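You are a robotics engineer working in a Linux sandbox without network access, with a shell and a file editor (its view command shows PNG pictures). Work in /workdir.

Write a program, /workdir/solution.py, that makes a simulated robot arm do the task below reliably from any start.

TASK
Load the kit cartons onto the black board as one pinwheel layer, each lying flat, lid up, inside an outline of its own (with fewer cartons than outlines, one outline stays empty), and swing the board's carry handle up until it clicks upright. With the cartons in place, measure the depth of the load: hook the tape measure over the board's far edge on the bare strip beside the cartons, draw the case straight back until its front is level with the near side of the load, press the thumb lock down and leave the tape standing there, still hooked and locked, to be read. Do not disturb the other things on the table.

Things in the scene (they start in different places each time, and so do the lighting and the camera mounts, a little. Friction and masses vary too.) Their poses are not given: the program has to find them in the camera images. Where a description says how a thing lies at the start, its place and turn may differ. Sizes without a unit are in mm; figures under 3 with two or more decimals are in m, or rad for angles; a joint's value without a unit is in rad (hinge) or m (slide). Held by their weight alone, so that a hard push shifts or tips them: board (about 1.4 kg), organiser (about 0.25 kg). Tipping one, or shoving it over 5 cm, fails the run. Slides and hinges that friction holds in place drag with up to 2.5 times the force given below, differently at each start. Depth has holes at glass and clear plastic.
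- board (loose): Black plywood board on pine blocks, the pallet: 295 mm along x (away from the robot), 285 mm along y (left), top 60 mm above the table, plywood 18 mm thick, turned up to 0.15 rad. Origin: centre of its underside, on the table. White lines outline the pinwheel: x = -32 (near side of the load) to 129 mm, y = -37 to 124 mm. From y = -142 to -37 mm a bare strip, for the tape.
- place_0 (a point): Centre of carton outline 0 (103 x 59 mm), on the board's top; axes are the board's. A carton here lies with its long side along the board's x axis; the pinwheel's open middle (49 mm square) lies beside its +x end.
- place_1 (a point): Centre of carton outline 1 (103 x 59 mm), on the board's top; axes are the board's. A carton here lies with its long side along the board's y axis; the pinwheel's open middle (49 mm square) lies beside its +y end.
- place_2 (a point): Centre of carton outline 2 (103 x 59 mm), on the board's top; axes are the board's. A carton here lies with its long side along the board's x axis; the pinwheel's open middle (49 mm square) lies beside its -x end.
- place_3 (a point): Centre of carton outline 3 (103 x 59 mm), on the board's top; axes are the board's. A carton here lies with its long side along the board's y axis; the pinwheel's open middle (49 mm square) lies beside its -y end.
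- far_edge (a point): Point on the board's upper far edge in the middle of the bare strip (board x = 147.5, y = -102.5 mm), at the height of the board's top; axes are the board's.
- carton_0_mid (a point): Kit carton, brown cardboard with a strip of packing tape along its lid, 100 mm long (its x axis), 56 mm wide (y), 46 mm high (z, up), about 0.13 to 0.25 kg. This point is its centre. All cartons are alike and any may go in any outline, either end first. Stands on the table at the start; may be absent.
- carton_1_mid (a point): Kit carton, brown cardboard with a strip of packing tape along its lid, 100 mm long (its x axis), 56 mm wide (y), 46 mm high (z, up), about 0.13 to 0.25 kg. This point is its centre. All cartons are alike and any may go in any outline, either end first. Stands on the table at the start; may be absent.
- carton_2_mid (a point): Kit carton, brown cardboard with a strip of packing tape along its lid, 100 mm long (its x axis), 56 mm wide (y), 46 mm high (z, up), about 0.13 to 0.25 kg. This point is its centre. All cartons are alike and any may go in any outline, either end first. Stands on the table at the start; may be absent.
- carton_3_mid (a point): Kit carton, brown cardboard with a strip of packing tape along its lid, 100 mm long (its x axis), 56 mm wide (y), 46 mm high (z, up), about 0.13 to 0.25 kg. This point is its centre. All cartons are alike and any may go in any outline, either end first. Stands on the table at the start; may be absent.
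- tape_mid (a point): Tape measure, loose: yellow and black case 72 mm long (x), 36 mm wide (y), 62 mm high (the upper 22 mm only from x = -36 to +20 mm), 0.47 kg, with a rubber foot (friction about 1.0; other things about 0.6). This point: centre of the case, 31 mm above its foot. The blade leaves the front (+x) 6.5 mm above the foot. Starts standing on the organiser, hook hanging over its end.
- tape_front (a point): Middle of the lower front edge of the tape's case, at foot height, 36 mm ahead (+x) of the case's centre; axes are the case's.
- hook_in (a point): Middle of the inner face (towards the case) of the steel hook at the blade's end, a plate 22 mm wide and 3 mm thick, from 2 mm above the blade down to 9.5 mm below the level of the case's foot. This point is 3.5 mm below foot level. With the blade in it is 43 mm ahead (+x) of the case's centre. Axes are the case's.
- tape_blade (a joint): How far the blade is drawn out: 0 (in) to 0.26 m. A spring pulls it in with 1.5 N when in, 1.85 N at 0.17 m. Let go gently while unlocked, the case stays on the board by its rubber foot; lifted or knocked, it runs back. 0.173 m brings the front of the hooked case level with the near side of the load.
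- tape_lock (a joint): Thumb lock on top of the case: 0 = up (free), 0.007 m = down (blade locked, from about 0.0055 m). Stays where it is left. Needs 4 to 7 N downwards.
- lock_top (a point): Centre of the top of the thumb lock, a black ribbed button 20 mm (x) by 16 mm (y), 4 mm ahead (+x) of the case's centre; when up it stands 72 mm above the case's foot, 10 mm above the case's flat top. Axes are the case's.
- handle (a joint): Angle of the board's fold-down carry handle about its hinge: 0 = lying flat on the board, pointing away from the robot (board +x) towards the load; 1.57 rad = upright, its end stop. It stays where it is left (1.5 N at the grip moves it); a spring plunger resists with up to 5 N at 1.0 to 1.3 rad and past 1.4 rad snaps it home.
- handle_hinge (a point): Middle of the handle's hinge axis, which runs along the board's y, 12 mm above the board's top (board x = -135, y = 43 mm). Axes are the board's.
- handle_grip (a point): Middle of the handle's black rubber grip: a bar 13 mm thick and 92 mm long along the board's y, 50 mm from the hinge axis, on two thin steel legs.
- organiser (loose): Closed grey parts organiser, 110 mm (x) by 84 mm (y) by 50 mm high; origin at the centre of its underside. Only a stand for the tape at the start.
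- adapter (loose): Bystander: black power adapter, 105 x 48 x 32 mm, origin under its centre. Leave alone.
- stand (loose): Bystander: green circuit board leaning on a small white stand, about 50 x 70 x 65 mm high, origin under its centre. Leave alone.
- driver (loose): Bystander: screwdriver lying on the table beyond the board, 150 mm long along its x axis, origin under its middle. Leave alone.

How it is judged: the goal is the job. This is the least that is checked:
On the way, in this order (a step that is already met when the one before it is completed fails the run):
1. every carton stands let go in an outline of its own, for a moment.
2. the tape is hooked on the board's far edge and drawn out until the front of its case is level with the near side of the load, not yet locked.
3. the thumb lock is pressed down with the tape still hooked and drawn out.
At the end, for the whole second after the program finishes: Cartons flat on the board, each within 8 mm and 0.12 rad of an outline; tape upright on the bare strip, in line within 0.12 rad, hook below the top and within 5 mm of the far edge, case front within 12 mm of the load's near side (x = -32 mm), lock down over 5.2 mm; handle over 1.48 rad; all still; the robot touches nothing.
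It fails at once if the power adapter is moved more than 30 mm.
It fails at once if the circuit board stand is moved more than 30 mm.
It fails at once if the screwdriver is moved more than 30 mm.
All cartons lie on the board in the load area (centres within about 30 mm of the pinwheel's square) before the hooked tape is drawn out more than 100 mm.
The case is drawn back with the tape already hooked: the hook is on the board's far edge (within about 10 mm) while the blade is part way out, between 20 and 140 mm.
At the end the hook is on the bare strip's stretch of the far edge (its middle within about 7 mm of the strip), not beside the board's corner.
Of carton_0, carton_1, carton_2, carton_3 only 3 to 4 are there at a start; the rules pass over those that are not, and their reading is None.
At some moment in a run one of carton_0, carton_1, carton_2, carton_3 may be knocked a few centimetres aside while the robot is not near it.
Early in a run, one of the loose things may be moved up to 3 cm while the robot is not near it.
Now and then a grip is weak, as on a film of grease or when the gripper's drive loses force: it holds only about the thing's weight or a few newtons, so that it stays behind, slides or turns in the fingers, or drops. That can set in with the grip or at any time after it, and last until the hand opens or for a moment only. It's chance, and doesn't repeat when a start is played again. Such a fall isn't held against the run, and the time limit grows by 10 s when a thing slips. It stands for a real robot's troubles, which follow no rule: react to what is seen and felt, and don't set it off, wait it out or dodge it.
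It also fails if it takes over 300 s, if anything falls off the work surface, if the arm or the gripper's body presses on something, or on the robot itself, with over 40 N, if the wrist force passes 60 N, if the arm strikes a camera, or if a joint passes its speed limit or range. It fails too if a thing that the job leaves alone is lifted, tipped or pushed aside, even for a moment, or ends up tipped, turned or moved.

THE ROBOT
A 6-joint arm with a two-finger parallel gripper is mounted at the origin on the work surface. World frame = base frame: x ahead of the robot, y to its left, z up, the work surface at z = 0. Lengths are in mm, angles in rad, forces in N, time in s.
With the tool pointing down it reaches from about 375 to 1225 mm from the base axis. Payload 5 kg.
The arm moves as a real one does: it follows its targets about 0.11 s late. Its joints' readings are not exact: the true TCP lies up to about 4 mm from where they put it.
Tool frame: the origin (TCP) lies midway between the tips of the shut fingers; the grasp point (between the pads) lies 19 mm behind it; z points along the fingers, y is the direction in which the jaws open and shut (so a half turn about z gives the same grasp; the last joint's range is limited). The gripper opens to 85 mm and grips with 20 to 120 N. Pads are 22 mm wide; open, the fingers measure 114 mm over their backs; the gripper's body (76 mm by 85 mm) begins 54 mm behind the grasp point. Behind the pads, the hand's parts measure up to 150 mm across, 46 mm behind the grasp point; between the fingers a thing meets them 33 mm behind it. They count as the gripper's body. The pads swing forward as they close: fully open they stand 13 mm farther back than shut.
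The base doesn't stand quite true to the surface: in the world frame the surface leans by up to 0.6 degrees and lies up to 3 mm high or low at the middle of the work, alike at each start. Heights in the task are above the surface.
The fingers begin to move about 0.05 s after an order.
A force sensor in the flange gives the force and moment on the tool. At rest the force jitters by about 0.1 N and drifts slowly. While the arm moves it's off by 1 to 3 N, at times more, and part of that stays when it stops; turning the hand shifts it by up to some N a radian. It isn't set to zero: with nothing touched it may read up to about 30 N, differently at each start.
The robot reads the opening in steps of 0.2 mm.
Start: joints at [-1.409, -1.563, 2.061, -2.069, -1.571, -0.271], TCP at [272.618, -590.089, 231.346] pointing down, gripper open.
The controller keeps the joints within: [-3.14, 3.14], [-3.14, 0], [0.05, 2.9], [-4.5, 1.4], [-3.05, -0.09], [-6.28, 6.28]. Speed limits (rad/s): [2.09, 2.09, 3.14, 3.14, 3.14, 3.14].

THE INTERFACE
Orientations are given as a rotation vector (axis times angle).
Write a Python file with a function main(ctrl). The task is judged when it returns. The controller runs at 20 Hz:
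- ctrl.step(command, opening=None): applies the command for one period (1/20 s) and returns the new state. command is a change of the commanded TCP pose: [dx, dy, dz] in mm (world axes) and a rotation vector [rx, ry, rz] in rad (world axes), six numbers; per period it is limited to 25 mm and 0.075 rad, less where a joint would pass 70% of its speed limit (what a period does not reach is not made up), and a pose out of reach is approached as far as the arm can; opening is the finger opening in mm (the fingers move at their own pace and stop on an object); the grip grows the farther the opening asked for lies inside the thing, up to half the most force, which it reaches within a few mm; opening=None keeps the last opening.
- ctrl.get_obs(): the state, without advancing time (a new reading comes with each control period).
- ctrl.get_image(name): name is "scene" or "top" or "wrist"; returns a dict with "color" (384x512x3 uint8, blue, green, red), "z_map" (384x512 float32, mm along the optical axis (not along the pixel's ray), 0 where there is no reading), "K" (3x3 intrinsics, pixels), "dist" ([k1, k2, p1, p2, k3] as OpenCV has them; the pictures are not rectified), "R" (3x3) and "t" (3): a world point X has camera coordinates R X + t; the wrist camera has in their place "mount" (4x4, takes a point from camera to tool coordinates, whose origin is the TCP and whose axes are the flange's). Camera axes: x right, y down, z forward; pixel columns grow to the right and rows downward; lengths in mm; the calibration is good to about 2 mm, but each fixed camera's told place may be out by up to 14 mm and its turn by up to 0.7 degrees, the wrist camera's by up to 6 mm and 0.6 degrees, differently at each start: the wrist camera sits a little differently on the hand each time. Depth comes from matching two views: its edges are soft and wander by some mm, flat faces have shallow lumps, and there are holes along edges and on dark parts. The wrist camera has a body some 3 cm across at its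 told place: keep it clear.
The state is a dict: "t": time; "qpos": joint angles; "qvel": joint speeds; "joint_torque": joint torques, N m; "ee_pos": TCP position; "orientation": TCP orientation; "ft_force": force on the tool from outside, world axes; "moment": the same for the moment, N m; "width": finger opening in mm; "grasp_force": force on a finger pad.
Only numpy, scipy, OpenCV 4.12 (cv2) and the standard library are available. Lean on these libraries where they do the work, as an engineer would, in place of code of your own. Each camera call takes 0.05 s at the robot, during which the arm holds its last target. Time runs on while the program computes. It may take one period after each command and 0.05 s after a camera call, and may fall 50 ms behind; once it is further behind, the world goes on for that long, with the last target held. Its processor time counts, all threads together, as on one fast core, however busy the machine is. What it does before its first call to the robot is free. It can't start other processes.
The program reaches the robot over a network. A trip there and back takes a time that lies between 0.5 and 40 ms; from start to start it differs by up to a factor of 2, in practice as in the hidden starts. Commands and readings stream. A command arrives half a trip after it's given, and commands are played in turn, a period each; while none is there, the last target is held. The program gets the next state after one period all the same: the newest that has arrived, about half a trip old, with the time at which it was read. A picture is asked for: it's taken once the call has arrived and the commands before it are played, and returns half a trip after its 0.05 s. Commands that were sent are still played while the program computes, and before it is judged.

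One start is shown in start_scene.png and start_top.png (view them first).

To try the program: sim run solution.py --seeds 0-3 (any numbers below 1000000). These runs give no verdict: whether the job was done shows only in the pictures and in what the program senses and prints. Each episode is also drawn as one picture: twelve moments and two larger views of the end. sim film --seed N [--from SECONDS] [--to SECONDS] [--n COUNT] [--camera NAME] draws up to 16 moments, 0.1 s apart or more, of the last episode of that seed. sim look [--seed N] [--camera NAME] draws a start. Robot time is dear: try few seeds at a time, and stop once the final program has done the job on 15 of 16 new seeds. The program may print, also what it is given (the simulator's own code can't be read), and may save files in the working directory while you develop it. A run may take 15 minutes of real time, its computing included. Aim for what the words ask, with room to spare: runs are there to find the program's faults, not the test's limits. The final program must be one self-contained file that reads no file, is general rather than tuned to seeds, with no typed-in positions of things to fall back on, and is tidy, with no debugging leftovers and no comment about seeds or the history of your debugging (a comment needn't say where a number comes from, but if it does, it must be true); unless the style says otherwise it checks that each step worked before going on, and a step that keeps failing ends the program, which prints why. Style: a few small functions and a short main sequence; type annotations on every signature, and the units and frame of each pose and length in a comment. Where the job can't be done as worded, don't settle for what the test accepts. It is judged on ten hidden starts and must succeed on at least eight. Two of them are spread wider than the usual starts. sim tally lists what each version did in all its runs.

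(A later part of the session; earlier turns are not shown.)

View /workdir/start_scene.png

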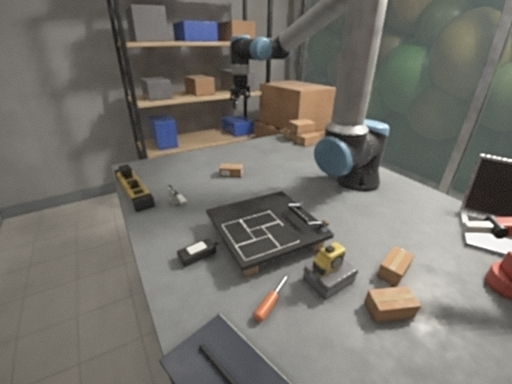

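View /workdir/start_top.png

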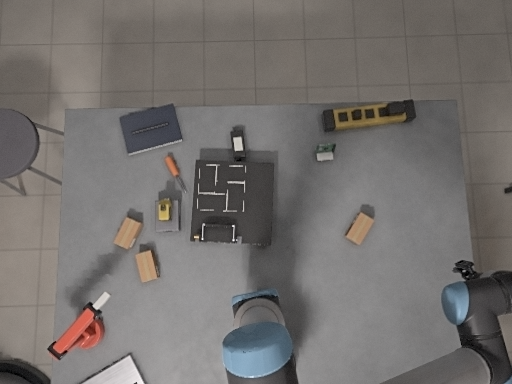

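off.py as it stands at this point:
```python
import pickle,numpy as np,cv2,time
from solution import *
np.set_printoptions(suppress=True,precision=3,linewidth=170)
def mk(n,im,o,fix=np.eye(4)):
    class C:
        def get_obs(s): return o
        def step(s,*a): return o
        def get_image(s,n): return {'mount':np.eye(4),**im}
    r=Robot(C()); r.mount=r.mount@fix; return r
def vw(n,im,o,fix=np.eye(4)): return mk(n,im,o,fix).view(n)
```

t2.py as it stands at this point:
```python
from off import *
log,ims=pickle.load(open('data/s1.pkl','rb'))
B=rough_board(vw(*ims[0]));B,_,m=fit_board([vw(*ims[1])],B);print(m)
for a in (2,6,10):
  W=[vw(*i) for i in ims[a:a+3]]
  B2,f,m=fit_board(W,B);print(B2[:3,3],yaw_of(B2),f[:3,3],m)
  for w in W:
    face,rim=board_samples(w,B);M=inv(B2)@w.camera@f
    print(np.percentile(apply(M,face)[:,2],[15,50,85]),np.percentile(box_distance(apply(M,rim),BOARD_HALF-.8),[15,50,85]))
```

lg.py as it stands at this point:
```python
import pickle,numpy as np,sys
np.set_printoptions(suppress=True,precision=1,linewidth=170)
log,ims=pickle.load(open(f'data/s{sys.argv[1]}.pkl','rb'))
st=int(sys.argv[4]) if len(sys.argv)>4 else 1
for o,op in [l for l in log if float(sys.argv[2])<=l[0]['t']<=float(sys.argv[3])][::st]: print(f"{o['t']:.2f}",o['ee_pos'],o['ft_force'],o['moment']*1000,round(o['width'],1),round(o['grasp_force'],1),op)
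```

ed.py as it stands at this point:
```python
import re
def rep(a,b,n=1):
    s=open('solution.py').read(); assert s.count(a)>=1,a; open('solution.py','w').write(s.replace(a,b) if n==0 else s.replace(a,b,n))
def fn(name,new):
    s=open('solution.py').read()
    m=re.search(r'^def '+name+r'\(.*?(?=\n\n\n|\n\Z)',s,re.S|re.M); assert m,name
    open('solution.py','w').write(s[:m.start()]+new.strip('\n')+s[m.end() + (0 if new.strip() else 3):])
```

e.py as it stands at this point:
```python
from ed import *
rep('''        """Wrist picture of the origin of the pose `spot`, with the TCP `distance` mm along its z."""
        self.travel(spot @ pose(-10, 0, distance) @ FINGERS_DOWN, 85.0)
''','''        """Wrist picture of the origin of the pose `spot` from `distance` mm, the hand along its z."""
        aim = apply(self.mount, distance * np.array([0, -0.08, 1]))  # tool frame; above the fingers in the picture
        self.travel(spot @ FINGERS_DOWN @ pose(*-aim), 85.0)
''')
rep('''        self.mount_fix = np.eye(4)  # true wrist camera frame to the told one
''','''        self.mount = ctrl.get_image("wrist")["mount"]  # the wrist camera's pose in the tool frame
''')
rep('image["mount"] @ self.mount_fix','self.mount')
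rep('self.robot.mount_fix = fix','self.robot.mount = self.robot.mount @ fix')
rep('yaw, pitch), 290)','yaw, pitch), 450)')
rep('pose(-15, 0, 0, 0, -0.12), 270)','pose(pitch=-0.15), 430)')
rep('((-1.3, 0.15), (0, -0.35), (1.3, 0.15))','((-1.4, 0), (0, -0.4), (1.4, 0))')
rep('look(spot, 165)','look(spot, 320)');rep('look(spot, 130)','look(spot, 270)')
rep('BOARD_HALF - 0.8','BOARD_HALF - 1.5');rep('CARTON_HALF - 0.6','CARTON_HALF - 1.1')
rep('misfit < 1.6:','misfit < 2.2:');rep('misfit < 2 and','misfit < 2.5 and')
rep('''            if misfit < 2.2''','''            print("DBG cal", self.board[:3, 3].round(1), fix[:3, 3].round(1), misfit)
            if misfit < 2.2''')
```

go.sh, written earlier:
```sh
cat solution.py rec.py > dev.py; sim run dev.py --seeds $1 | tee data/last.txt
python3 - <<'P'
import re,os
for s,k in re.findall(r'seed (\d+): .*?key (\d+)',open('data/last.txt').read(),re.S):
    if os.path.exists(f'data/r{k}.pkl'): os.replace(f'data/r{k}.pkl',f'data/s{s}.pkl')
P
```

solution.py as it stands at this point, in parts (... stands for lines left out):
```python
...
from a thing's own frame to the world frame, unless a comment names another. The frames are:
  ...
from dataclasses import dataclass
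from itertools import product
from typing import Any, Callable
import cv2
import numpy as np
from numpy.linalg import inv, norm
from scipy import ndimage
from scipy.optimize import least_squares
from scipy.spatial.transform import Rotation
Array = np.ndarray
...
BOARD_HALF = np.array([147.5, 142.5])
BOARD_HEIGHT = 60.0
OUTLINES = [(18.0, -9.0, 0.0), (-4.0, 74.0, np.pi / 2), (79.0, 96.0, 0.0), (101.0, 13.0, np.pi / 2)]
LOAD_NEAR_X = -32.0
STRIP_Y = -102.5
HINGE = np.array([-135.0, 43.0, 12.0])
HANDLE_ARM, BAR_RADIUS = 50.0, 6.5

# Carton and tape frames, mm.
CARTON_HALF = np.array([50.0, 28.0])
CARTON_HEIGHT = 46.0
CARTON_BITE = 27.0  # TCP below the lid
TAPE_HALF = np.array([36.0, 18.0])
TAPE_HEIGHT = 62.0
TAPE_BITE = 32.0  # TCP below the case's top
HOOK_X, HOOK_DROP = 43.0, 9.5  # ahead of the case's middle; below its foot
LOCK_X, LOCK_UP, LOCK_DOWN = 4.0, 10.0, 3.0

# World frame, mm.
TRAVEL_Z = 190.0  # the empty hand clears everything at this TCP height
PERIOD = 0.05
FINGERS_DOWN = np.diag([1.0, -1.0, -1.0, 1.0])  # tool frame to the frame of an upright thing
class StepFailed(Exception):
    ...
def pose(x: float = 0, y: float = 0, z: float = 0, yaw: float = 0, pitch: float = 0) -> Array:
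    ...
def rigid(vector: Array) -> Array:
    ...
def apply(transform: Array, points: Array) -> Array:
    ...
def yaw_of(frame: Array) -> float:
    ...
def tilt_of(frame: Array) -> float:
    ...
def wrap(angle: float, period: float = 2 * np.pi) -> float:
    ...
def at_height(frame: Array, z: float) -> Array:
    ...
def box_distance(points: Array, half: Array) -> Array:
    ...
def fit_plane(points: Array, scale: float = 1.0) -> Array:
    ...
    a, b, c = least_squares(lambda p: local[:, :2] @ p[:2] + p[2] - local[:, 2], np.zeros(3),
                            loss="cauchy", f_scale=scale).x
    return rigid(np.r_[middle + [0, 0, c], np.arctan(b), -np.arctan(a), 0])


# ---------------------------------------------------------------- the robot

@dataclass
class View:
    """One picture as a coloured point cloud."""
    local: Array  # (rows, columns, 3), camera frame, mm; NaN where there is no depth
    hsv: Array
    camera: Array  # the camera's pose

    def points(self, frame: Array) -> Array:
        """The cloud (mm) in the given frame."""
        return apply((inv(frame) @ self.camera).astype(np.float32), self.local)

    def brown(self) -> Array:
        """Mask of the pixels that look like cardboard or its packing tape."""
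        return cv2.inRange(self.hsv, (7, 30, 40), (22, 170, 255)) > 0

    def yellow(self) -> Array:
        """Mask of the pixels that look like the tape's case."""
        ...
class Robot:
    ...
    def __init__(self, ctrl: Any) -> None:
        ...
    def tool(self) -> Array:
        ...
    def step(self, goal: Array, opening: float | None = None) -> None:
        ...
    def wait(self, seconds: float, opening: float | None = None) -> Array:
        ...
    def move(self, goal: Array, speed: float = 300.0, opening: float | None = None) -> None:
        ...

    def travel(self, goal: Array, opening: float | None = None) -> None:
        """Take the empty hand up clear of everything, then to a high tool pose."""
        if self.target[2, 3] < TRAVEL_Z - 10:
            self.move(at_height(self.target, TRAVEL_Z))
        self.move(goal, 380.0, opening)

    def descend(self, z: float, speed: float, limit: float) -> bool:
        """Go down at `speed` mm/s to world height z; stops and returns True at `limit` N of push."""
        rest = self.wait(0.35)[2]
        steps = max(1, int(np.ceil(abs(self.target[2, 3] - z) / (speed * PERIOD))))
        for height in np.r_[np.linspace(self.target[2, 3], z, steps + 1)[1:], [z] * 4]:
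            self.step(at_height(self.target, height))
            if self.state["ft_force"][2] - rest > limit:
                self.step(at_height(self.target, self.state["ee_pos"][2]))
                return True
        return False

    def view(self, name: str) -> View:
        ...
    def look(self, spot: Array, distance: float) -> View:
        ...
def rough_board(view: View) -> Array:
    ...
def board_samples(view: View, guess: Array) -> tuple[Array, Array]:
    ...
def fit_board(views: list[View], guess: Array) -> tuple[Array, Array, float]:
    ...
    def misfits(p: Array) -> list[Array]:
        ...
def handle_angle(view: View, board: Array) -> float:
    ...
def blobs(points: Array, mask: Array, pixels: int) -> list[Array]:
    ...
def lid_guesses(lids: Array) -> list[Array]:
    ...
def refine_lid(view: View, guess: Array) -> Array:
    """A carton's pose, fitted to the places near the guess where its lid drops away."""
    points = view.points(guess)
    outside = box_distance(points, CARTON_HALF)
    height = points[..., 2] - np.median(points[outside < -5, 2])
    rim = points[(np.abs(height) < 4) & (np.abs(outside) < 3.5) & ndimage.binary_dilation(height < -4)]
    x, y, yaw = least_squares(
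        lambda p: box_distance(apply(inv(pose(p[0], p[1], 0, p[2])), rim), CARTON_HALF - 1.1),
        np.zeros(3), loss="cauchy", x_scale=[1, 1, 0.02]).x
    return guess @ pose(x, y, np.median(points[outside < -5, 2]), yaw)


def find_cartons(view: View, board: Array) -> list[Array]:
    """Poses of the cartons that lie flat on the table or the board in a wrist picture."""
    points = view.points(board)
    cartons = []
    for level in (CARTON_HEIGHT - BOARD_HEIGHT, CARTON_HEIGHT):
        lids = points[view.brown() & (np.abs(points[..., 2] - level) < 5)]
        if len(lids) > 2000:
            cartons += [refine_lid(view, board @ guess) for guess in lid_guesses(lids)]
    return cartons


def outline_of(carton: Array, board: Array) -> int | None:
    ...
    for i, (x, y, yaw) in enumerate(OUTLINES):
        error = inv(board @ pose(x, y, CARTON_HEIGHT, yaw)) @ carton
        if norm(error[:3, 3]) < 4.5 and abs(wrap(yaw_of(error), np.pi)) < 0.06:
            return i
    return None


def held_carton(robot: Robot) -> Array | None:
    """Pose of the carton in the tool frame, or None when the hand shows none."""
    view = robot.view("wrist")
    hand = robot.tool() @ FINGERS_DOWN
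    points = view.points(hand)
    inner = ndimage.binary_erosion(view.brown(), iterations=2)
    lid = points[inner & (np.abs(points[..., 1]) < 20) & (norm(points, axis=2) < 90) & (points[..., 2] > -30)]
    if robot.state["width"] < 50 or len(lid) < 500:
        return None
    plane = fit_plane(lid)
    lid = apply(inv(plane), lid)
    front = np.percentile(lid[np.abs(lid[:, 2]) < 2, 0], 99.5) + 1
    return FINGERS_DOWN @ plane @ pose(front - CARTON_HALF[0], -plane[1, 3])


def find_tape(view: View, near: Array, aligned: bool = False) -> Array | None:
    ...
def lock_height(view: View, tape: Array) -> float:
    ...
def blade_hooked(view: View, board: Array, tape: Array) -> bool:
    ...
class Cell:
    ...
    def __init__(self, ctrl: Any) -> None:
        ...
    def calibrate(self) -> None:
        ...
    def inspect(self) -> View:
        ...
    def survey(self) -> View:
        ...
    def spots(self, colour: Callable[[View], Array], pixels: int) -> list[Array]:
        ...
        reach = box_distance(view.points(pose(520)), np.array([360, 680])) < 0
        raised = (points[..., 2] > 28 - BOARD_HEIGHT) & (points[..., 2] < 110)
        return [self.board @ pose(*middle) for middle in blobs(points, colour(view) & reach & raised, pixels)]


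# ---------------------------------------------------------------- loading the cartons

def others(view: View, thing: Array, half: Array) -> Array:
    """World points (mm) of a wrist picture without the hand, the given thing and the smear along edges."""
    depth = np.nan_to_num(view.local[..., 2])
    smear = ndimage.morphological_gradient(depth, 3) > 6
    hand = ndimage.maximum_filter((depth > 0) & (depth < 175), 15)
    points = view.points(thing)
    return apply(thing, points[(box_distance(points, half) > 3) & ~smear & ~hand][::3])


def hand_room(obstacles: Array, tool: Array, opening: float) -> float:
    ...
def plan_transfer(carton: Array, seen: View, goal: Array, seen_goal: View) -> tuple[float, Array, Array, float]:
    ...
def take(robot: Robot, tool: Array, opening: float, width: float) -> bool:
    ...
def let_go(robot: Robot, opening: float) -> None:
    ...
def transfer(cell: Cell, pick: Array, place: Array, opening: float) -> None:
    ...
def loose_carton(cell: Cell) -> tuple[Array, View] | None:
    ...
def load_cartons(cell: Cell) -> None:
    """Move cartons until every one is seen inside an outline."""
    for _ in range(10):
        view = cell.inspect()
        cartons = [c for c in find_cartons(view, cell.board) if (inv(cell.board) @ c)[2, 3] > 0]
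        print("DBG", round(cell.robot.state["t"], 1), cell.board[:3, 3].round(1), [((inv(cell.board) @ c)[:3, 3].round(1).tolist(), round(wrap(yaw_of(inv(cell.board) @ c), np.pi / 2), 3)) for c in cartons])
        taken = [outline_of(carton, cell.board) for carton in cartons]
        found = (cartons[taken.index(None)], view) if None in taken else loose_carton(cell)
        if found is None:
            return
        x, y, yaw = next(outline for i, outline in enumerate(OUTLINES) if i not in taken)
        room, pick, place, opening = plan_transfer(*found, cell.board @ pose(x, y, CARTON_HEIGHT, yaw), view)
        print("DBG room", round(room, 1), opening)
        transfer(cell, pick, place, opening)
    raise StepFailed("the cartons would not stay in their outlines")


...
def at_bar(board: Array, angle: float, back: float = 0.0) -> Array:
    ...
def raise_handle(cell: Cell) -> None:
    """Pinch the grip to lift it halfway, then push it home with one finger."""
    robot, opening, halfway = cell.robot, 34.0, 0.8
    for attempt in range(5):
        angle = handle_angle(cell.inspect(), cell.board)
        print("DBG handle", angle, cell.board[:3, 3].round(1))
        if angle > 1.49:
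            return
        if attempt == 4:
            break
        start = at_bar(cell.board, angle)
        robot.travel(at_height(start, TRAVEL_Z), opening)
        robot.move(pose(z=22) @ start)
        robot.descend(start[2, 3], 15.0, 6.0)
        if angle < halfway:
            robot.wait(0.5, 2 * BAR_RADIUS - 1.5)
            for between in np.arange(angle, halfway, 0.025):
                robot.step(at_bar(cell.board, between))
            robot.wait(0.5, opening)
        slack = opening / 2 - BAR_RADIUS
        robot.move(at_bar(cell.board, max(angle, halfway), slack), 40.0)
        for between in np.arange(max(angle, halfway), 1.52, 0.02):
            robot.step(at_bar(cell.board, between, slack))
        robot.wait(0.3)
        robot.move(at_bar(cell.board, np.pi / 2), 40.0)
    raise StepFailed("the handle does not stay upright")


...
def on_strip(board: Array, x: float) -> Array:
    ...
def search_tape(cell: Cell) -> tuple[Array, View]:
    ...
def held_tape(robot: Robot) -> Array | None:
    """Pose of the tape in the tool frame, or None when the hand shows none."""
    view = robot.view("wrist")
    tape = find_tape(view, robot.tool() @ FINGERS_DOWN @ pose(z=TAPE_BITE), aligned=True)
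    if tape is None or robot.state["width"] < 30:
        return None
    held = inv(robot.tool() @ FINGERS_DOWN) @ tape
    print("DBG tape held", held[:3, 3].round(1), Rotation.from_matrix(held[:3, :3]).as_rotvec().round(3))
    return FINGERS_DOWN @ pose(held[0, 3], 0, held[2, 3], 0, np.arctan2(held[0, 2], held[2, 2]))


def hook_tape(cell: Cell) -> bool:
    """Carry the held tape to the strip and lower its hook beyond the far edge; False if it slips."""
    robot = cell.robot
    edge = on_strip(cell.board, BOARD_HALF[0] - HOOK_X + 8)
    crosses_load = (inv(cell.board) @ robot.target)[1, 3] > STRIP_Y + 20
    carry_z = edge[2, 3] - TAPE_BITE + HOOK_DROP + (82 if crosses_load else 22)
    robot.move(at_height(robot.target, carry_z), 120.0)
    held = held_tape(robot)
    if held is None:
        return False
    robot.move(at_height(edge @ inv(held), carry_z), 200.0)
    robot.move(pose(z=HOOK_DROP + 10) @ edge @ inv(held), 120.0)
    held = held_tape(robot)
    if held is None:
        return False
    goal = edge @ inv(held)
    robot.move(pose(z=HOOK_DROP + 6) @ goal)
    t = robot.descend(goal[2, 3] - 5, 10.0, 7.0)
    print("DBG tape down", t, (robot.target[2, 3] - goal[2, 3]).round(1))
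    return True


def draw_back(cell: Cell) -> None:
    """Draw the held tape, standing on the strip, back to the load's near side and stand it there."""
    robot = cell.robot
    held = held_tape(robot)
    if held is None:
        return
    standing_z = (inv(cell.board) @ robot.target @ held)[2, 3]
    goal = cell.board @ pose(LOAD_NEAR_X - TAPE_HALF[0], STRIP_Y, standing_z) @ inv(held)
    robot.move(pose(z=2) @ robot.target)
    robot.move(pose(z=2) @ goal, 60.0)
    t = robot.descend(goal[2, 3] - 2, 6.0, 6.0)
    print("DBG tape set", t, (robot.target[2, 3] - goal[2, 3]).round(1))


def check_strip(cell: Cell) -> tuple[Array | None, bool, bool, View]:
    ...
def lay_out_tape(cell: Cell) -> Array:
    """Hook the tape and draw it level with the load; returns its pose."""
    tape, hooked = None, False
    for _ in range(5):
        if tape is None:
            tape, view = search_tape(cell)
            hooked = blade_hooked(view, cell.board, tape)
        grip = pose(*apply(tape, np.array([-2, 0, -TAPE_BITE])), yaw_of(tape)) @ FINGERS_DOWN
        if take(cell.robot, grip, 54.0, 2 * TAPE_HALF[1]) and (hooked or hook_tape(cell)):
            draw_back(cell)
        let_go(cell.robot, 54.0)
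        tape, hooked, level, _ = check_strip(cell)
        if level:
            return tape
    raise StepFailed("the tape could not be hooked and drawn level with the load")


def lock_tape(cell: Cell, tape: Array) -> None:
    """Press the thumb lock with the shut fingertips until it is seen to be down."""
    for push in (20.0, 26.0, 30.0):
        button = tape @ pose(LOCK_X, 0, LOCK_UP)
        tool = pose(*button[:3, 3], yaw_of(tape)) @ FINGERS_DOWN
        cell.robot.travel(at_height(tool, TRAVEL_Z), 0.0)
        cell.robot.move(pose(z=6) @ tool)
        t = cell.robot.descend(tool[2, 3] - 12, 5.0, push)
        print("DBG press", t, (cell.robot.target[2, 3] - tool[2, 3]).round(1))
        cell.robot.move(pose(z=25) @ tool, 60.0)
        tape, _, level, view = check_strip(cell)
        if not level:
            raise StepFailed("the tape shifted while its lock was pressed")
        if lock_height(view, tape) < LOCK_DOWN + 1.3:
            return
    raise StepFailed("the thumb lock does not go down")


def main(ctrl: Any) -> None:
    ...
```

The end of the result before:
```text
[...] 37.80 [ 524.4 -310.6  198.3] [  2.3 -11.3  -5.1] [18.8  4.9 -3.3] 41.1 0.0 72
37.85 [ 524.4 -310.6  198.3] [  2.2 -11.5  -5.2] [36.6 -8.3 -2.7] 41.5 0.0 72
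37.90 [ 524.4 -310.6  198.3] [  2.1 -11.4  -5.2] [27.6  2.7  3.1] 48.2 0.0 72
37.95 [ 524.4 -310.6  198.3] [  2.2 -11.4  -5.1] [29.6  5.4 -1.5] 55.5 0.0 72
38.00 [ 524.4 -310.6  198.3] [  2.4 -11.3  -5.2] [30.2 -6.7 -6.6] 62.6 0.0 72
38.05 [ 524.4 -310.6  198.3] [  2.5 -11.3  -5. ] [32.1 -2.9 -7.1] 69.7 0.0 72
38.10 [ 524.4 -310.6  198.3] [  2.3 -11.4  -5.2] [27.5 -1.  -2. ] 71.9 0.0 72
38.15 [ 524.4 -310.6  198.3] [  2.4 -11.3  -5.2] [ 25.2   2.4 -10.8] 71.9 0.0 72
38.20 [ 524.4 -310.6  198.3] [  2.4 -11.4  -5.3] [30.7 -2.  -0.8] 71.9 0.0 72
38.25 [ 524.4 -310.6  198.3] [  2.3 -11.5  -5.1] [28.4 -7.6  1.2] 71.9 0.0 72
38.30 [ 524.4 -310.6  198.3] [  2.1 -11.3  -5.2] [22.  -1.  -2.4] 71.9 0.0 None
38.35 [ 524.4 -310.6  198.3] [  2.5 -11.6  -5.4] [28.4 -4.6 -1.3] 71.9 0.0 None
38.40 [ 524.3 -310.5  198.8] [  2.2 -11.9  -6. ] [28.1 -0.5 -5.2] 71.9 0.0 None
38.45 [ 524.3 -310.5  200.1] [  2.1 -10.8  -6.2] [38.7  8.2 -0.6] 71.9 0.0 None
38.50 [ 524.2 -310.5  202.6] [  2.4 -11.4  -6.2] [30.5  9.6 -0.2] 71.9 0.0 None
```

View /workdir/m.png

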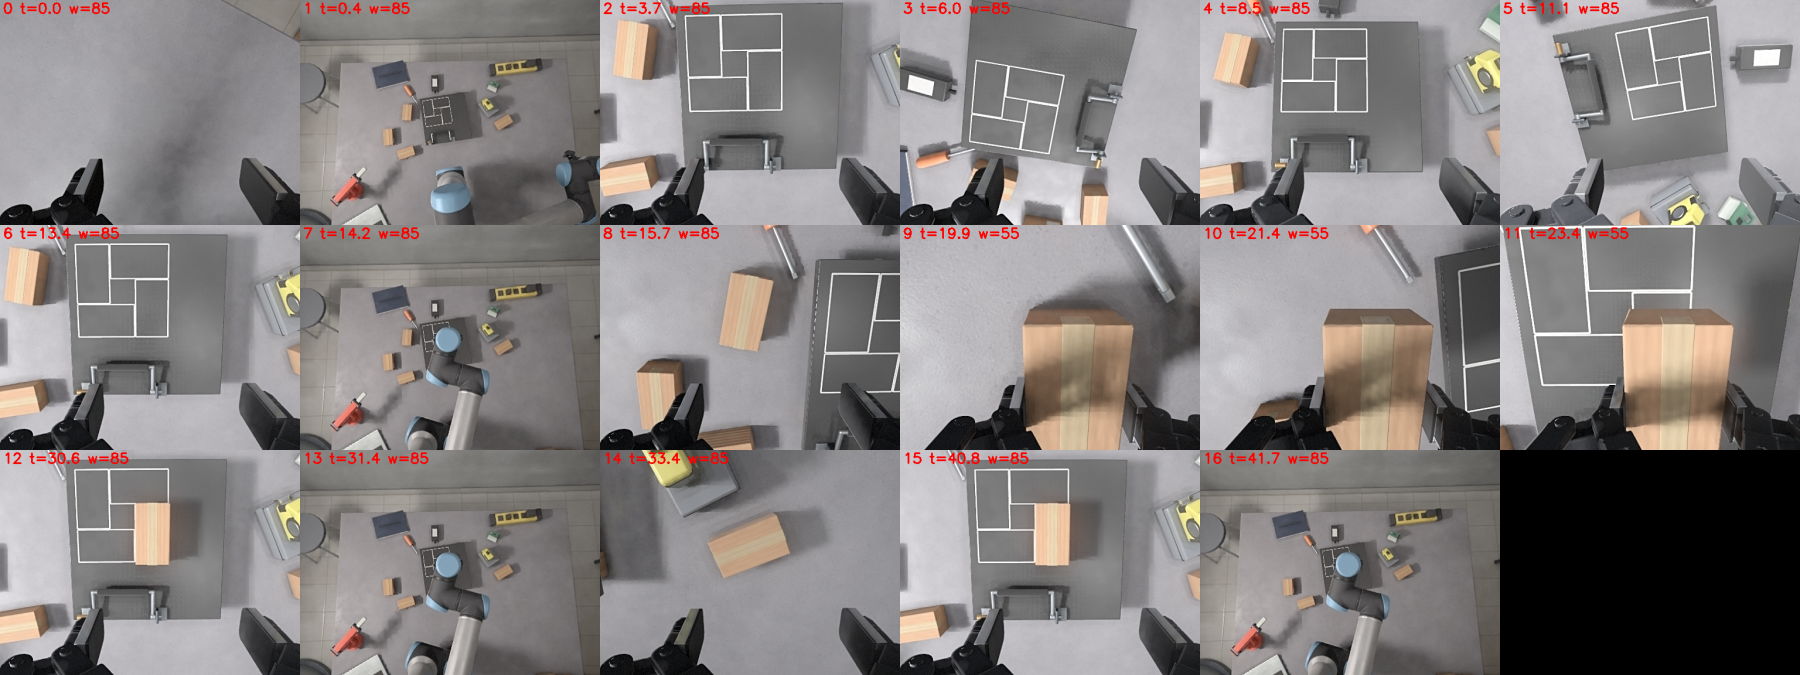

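```bash
cd /workdir; cat > t2.py <<'E'
from off import *
log,ims=pickle.load(open('data/s1.pkl','rb'))
B=rough_board(vw(*ims[1]));B,_,m=fit_board([vw(*ims[2])],B)
B,f,m=fit_board([vw(*i) for i in ims[3:6]],B)
v=vw(*ims[14],f);c=find_cartons(v,B);print(c)
print(plan_transfer(c[0],v,B@pose(-4,74,46,1.57),vw(*ims[12],f)))
P=v.points(c[0]);print(np.nanpercentile(P[box_distance(P,CARTON_HALF)<-5,2],[1,30,50,70,99]))
for i in (12,15):
  v=vw(*ims[i],f);P=v.points(B)[...,2];m=(abs(P-46)<3);print(m.sum(),(m&v.brown()).sum(),np.percentile(v.hsv[m],[5,25,50,75,95],axis=0))
E
python3 t2.py; python3 lg.py 1 33 35.6 3
```

```text
[array([[  -0.487,   -0.874,    0.002,  525.496],
       [   0.874,   -0.487,    0.001, -308.715],
       [  -0.   ,    0.002,    1.   ,  231.718],
       [   0.   ,    0.   ,    0.   ,    1.   ]])]
(30.790349417447544, array([[   0.487,   -0.874,   -0.002,  525.442],
       [  -0.874,   -0.487,   -0.001, -308.747],
       [   0.   ,    0.002,   -1.   ,  204.718],
       [   0.   ,    0.   ,    0.   ,    1.   ]]), array([[  0.131,  -0.991,  -0.002, 542.899],
       [ -0.991,  -0.131,  -0.001, 130.231],
       [  0.001,   0.002,  -1.   ,  79.466],
       [  0.   ,   0.   ,   0.   ,   1.   ]]), 72)
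[-187.263 -185.684 -184.781   21.827   60.556]
5830 5718 [[ 13.  61. 230.]
 [ 13.  64. 236.]
 [ 14.  78. 239.]
 [ 17.  81. 242.]
 [ 18.  83. 247.]]
5845 5737 [[ 13.  61. 231.]
 [ 13.  64. 236.]
 [ 14.  78. 239.]
 [ 17.  81. 242.]
 [ 18.  83. 246.]]
33.03 [ 526.2 -308.1  223.4] [ 2.5 -7.9 -5.5] [-191.9   73.8 -113.8] 85.0 0.0 85.0
33.18 [ 525.9 -317.9  220. ] [ 3.3 -7.6 -4.4] [-104.    48.  -105.2] 85.0 0.0 None
33.33 [ 526.  -318.8  219.7] [ 3.1 -7.  -4.7] [ -33.5   49.3 -106. ] 85.0 0.0 None
33.80 [ 526.  -318.8  219.8] [ 3.1 -7.1 -5. ] [ -17.3   60.8 -105.9] 84.4 0.0 72
33.95 [ 525.9 -318.5  220.5] [ 3.3 -7.8 -5.6] [ -28.5   62.2 -102.4] 71.9 0.0 72
34.10 [ 525.8 -318.   223.2] [ 2.8 -7.7 -6. ] [ -20.7   63.2 -109.2] 71.9 0.0 72
34.25 [ 525.6 -317.1  227.6] [ 3.  -8.9 -4.8] [ -10.3   56.1 -105.3] 71.9 0.0 72
34.40 [ 525.4 -315.9  233.2] [ 3.3 -9.2 -6.7] [  4.4  54.3 -89. ] 71.9 0.0 72
34.55 [ 525.2 -314.6  239.2] [ 3.9 -9.4 -5.2] [ 15.2  42.1 -81.7] 71.9 0.0 72
34.70 [ 524.9 -313.4  245.3] [  3.  -11.1  -5.5] [ 26.3  33.2 -57.1] 71.9 0.0 72
34.85 [ 524.7 -312.2  250.8] [  2.3 -11.3  -5.9] [ 35.9  16.2 -34.9] 71.9 0.0 72
35.00 [ 524.5 -311.3  255.1] [  2.3 -12.2  -4.9] [ 29.2  11.3 -13.7] 71.9 0.0 72
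35.15 [ 524.4 -310.8  257.7] [  2.3 -12.2  -5.2] [37.9  7.9 -8.4] 71.9 0.0 None
35.30 [ 524.5 -310.7  255.8] [  2.4 -11.6  -4.4] [29.2 -1.4 -3.4] 71.9 0.0 None
35.45 [ 524.4 -310.6  245.1] [  1.7 -11.1  -4.9] [ 20.6  -0.6 -10.6] 71.9 0.0 None
35.60 [ 524.3 -310.5  240.5] [  2.1 -11.8  -5.1] [23.7 -0.3 -6.7] 71.9 0.0 None
```

```bash
cd /workdir; cat > e.py <<'E'
from ed import *
s=open('solution.py').read()
a=s.index('    def descend(');b=s.index('    def view(')
rep(s[a:b],'''    def descend(self, stages: list[tuple[float, float]], limit: float) -> bool:
        """Go down through stages of (world height mm, speed mm/s); stops and returns True at a push of `limit` N."""
        rest = self.wait(0.35)[2]
        heights = [self.target[2, 3]]
        for z, speed in stages:
            if z < heights[-1]:
                heights += list(np.linspace(heights[-1], z, 2 + int((heights[-1] - z) / (speed * PERIOD)))[1:])
        for height in heights[1:] + heights[-1:] * 4:
            self.step(at_height(self.target, height))
            if self.state["ft_force"][2] - rest > limit:
                self.step(at_height(self.target, self.state["ee_pos"][2] + 0.3))
                return True
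        return False

    def ease_grip(self) -> None:
        """Loosen the grip so that the thing slides in the pads before a bump can do harm."""
        self.wait(0.3, self.state["width"] - 0.8)
        print("DBG eased", self.state["grasp_force"])

''')
rep('''    height = points[..., 2] - np.median(points[outside < -5, 2])
''','''    level = np.median(points[(outside < -5) & (np.abs(points[..., 2]) < 8), 2])
    height = points[..., 2] - level
''')
rep('pose(x, y, np.median(points[outside < -5, 2]), yaw)','pose(x, y, level, yaw)')
rep('''    for level in (CARTON_HEIGHT - BOARD_HEIGHT, CARTON_HEIGHT):
        lids = points[view.brown() & (np.abs(points[..., 2] - level) < 5)]
''','''    on_board = box_distance(points, BOARD_HALF) < 40  # a lid here may be too bright to show its colour
    for level, mask in ((CARTON_HEIGHT - BOARD_HEIGHT, view.brown()), (CARTON_HEIGHT, on_board)):
        lids = points[mask & (np.abs(points[..., 2] - level) < 5)]
''')
rep('''    return FINGERS_DOWN @ plane @ pose(front - CARTON_HALF[0], -plane[1, 3])
''','''    return in_jaws(plane @ pose(front - CARTON_HALF[0]))
''')
rep('''def held_carton(''','''def in_jaws(seen: Array) -> Array:
    """Tool-frame pose of a thing seen in the upright hand's frame, centred and squared by the jaws."""
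    print("DBG held", seen[:3, 3].round(1), Rotation.from_matrix(seen[:3, :3]).as_rotvec().round(3))
    return FINGERS_DOWN @ pose(seen[0, 3], 0, seen[2, 3], 0, np.arctan2(seen[0, 2], seen[2, 2]))


def held_carton(''')
s=open('solution.py').read()
a=s.index('    held = inv(robot.tool() @ FINGERS_DOWN) @ tape');b=s.index('\n\n\ndef hook_tape')
rep(s[a:b],'    return in_jaws(inv(robot.tool() @ FINGERS_DOWN) @ tape)')
fn('plan_transfer','''
def plan_transfer(carton: Array, seen: View, goal: Array, seen_goal: View) -> Transfer:
    """The grip that leaves the hand room at both ends, as near the carton's middle as can be."""
    at_pick, at_goal = (others(view, carton, CARTON_HALF) for view in (seen, seen_goal))
    at_pick = at_pick[norm(at_pick[:, :2] - carton[:2, 3], axis=1) < 130]
    at_goal = at_goal[norm(at_goal[:, :2] - goal[:2, 3], axis=1) < 130]
    ends = (np.eye(4), pose(yaw=np.pi))
    plans = []
    for offset, opening, end, goal_end in product((0, 12, 24, 32), (72, 64), ends, ends):
        grip = pose(-offset, 0, -CARTON_BITE) @ FINGERS_DOWN
        pick, place = carton @ end, goal @ goal_end
        room = min(hand_room(at_pick, pick @ grip, opening), hand_room(at_goal, place @ grip, RELEASE_OPENING))
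        turning = abs(yaw_of(pick)) + abs(yaw_of(place)) + abs(yaw_of(pick) - yaw_of(place))
        merit = min(room, 5) - offset / 20 + opening / 8 - turning / 20
        plans.append((merit, Transfer(pick, place, grip, opening, room)))
    return max(plans, key=lambda plan: plan[0])[1]
''')
rep('def others(','''@dataclass
class Transfer:
    """One planned move of a carton."""
    carton: Array
    goal: Array
    grip: Array  # the tool's pose in the carton frame
    opening: float  # mm, on the way down
    room: float  # mm, between the hand and the nearest other thing


def others(''')
rep("TAPE_HALF = ","RELEASE_OPENING = 64.0\nTAPE_HALF = ")
fn('take','''
def grip_at(robot: Robot, tool: Array, width: float) -> bool:
    """Lower the open hand to a tool pose and grip; True if a thing `width` mm wide is between the pads."""
    robot.move(pose(z=36) @ tool, 150.0)
    if robot.descend([(tool[2, 3] + 16, 15.0), (tool[2, 3], 40.0)], 6.0):
        return False
    robot.wait(0.5, width - 15)
    return abs(robot.state["width"] - width) < 4
''')
fn('transfer','''
def pick_carton(cell: Cell, plan: Transfer) -> bool:
    """Check from close above that the carton has not moved, and grip it."""
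    robot = cell.robot
    hover = pose(z=90) @ plan.carton @ plan.grip
    robot.travel(at_height(hover, max(TRAVEL_Z, hover[2, 3])), plan.opening)
    robot.move(hover)
    for carton in find_cartons(robot.view("wrist"), cell.board):
        error = inv(plan.carton) @ carton
        if norm(error[:3, 3]) < 6 and abs(wrap(yaw_of(error), np.pi)) < 0.1:
            print("DBG recheck", error[:3, 3].round(1), round(wrap(yaw_of(error), np.pi), 3))
            return grip_at(robot, plan.carton @ pose(*error[:3, 3]) @ plan.grip, 2 * CARTON_HALF[1])
    return False


def set_down(robot: Robot, goal: Array, held: Array) -> bool:
    """Lower the held carton to a goal pose, slowly where it passes other lids; False if it is blocked."""
    tool = goal @ inv(held)
    z = tool[2, 3]
    robot.move(pose(z=CARTON_HEIGHT + 6) @ tool, 150.0)
    robot.ease_grip()
    t = robot.descend([(z + CARTON_HEIGHT - 3, 8.0), (z + 2.5, 35.0), (z - 2.5, 3.0)], 3.5)
    print("DBG set down", t, (robot.target[2, 3] - z).round(1))
    return robot.target[2, 3] < z + 8


def transfer(cell: Cell, plan: Transfer) -> None:
    """Try to carry out a planned move; the caller looks at what came of it."""
    robot = cell.robot
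    if not pick_carton(cell, plan):
        print("a carton was not where it had been seen")
        return let_go(robot, plan.opening)
    carry_z = cell.board[2, 3] + 100
    robot.move(at_height(robot.target, carry_z), 200.0)
    held = held_carton(robot)
    if held is not None:
        robot.move(at_height(plan.goal @ plan.grip, carry_z), 250.0)
        held = held_carton(robot)
    if held is None:
        print("a carton slipped out of the hand")
    elif not set_down(robot, plan.goal, held):
        print("blocked")
    let_go(robot, RELEASE_OPENING)
''')
rep('''        room, pick, place, opening = plan_transfer(''','''        plan = plan_transfer(''')
rep('''round(room, 1), opening)
        transfer(cell, pick, place, opening)''','''round(plan.room, 1), plan.opening, plan.grip[0, 3])
        transfer(cell, plan)''')
rep('robot.descend(start[2, 3], 15.0, 6.0)','robot.descend([(start[2, 3], 15.0)], 5.0)')
rep('''    t = robot.descend(goal[2, 3] - 5, 10.0, 7.0)''','''    robot.ease_grip()
    t = robot.descend([(goal[2, 3] + 2.5, 8.0), (goal[2, 3] - 3, 3.0)], 4.0)''')
rep('pose(z=HOOK_DROP + 6) @ goal','pose(z=HOOK_DROP + 4) @ goal')
rep('robot.descend(goal[2, 3] - 2, 6.0, 6.0)','robot.descend([(goal[2, 3] - 2, 3.0)], 4.0)')
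rep('''        if take(cell.robot, grip, 54.0, 2 * TAPE_HALF[1]) and''','''        cell.robot.travel(at_height(grip, TRAVEL_Z), 54.0)
        if grip_at(cell.robot, grip, 2 * TAPE_HALF[1]) and''')
rep('descend(tool[2, 3] - 12, 5.0, push)','descend([(tool[2, 3] - 3, 7.0), (tool[2, 3] - 12, 3.0)], push)')
E
python3 e.py; bash go.sh 1
```

```text
seed 1: stopped at 188.33 s: the program stopped with an error, or used up its computing time (188.33 s, 4.59 s of it while the program computed)
  peaks (forces smoothed over 0.04 s; joint_speed as a share of its limit): {'wrist_N': 28.4, 'joint_speed': 0.43}
  printed:
    Traceback (most recent call last):
      File "/workdir/dev.py", line 785, in main
        pickle.dump((w.log,w.ims),open(f'data/r{key}.pkl','wb'))
        ~~~~~~~~~~~^^^^^^^^^^^^^^^^^^^^^^^^^^^^^^^^^^^^^^^^^^^^^
    OSError: [Errno 27] File too large
    key 17627
    DBG cal [556.6  57.2  60.2] [ 4.3 -3.8  3.4] 1.4149084853031635
    DBG 13.3 [556.8  57.   60.1] []
    DBG room 16.2 72 0.0
    DBG recheck [ 0.1  0.2 -0.2] -0.008
    DBG held [ 0.4  0.2 26.5] [-0.001 -0.     0.   ]
    DBG held [ 0.5 -0.  26.5] [0.001 0.002 0.   ]
    DBG eased 64.35200572013855
    DBG set down True -0.1
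    DBG 32.1 [556.9  56.9  60. ] [([16.4, -9.4, 46.2], -0.005)]
    DBG room 23.7 72 0.0
    DBG recheck [ 0.4 -0.1 -0.2] -0.003
    DBG held [ 0.5  0.2 26.4] [-0.005  0.001  0.   ]
    DBG held [ 0.5  0.1 26.4] [-0.  0.  0.]
    DBG eased 63.53252291679382
    DBG set down True 0.3
    DBG 54.4 [556.9  57.3  60.1] [([16.3, -9.6, 46.1], -0.006), ([-4.1, 73.5, 46.2], 0.004)]
    DBG room 36.9 72 0.0
    DBG recheck [ 0.1  0.2 -0.3] -0.002
    a carton slipped out of the hand
    DBG 67.2 [556.9  56.9  60. ] [([17.1, -9.6, 46.2], -0.014), ([-4.3, 73.9, 46.4], 0.008)]
    DBG room 35.5 72 0.0
    DBG recheck [ 0.1  0.4 -0.2] -0.005
    DBG held [ 0.3 -0.  26.4] [0.002 0.001 0.   ]
    DBG held [ 0.3  0.1 26.4] [ 0.002 -0.001  0.   ]
    DBG eased 63.61119031906128
    DBG set down True 0.4
    DBG 86.2 [557.1  57.1  60.1] [([78.0, 93.6, 46.4], -0.004), ([15.8, -9.6, 46.2], -0.001), ([-4.3, 73.7, 46.4], -0.0)]
    DBG room 8.8 72 -24.0
    DBG recheck [-0.4 -0.5 -0.3] -0.009
    DBG held [24.2  0.4 26.4] [0.006 0.002 0.   ]
    DBG held [24.2  0.1 26.3] [0.005 0.002 0.   ]
    DBG eased 63.428531885147095
    DBG set down True 0.2
    DBG 108.4 [557.1  57.2  60.1] [([16.5, -9.6, 46.1], -0.012), ([78.2, 93.8, 46.0], -0.009), ([100.3, 13.0, 46.0], -0.001), ([-4.4, 73.7, 46.2], -0.002)]
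    DBG handle 0.17000000000000004 [556.7  57.2  60.1]
    DBG handle 1.4900000000000002 [556.8  56.7  60. ]
    DBG held [ 3.6  0.4 31.4] [ 0.006  0.029 -0.   ]
    DBG held [ 3.8  0.1 31.4] [0.002 0.027 0.   ]
    DBG eased 60.496137365698814
    DBG tape down True 0.1
    DBG held [ 3.8  0.1 31.4] [-0.     0.029  0.   ]
    DBG tape set True 0.3
    DBG strip 181.7 [0.5 0.9 0.3] 0.009 0.01 True 9.526763916015625 [556.6  57.1  60.1]
    DBG press True -4.2
    DBG strip 188.2 [ 0.4  0.4 -0.3] 0.012 0.014 True 3.4846038818359375 [557.   57.3  59.9]
    done
seed 1 drawn, picture: /workdir/pics/film_5_1.png
1 run
```

View /workdir/pics/film_5_1.png

```bash
cd /workdir; ls -la data
```

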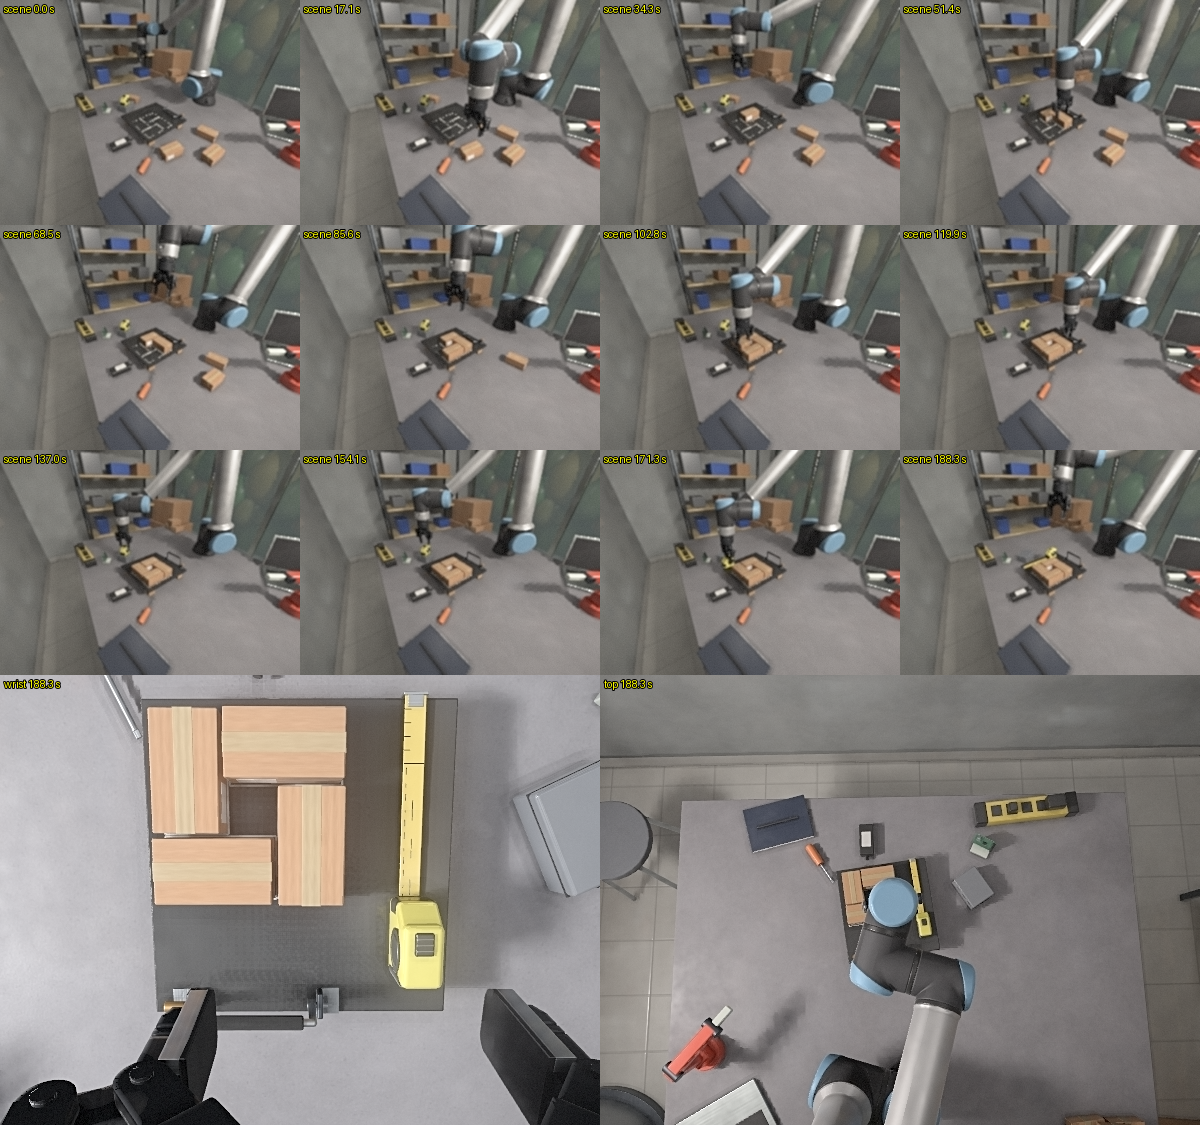

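```text
total 89972
drwxr-xr-x 2 agent agent     4096 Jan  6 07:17 .
drwxr-xr-x 4 agent agent     4096 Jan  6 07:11 ..
-rw-r--r-- 1 agent agent  4130920 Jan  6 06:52 ex1.pkl
-rw-r--r-- 1 agent agent 20876282 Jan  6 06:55 ex2.pkl
-rw-r--r-- 1 agent agent     2795 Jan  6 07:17 last.txt
-rw-r--r-- 1 agent agent 67108864 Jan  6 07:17 s1.pkl
```

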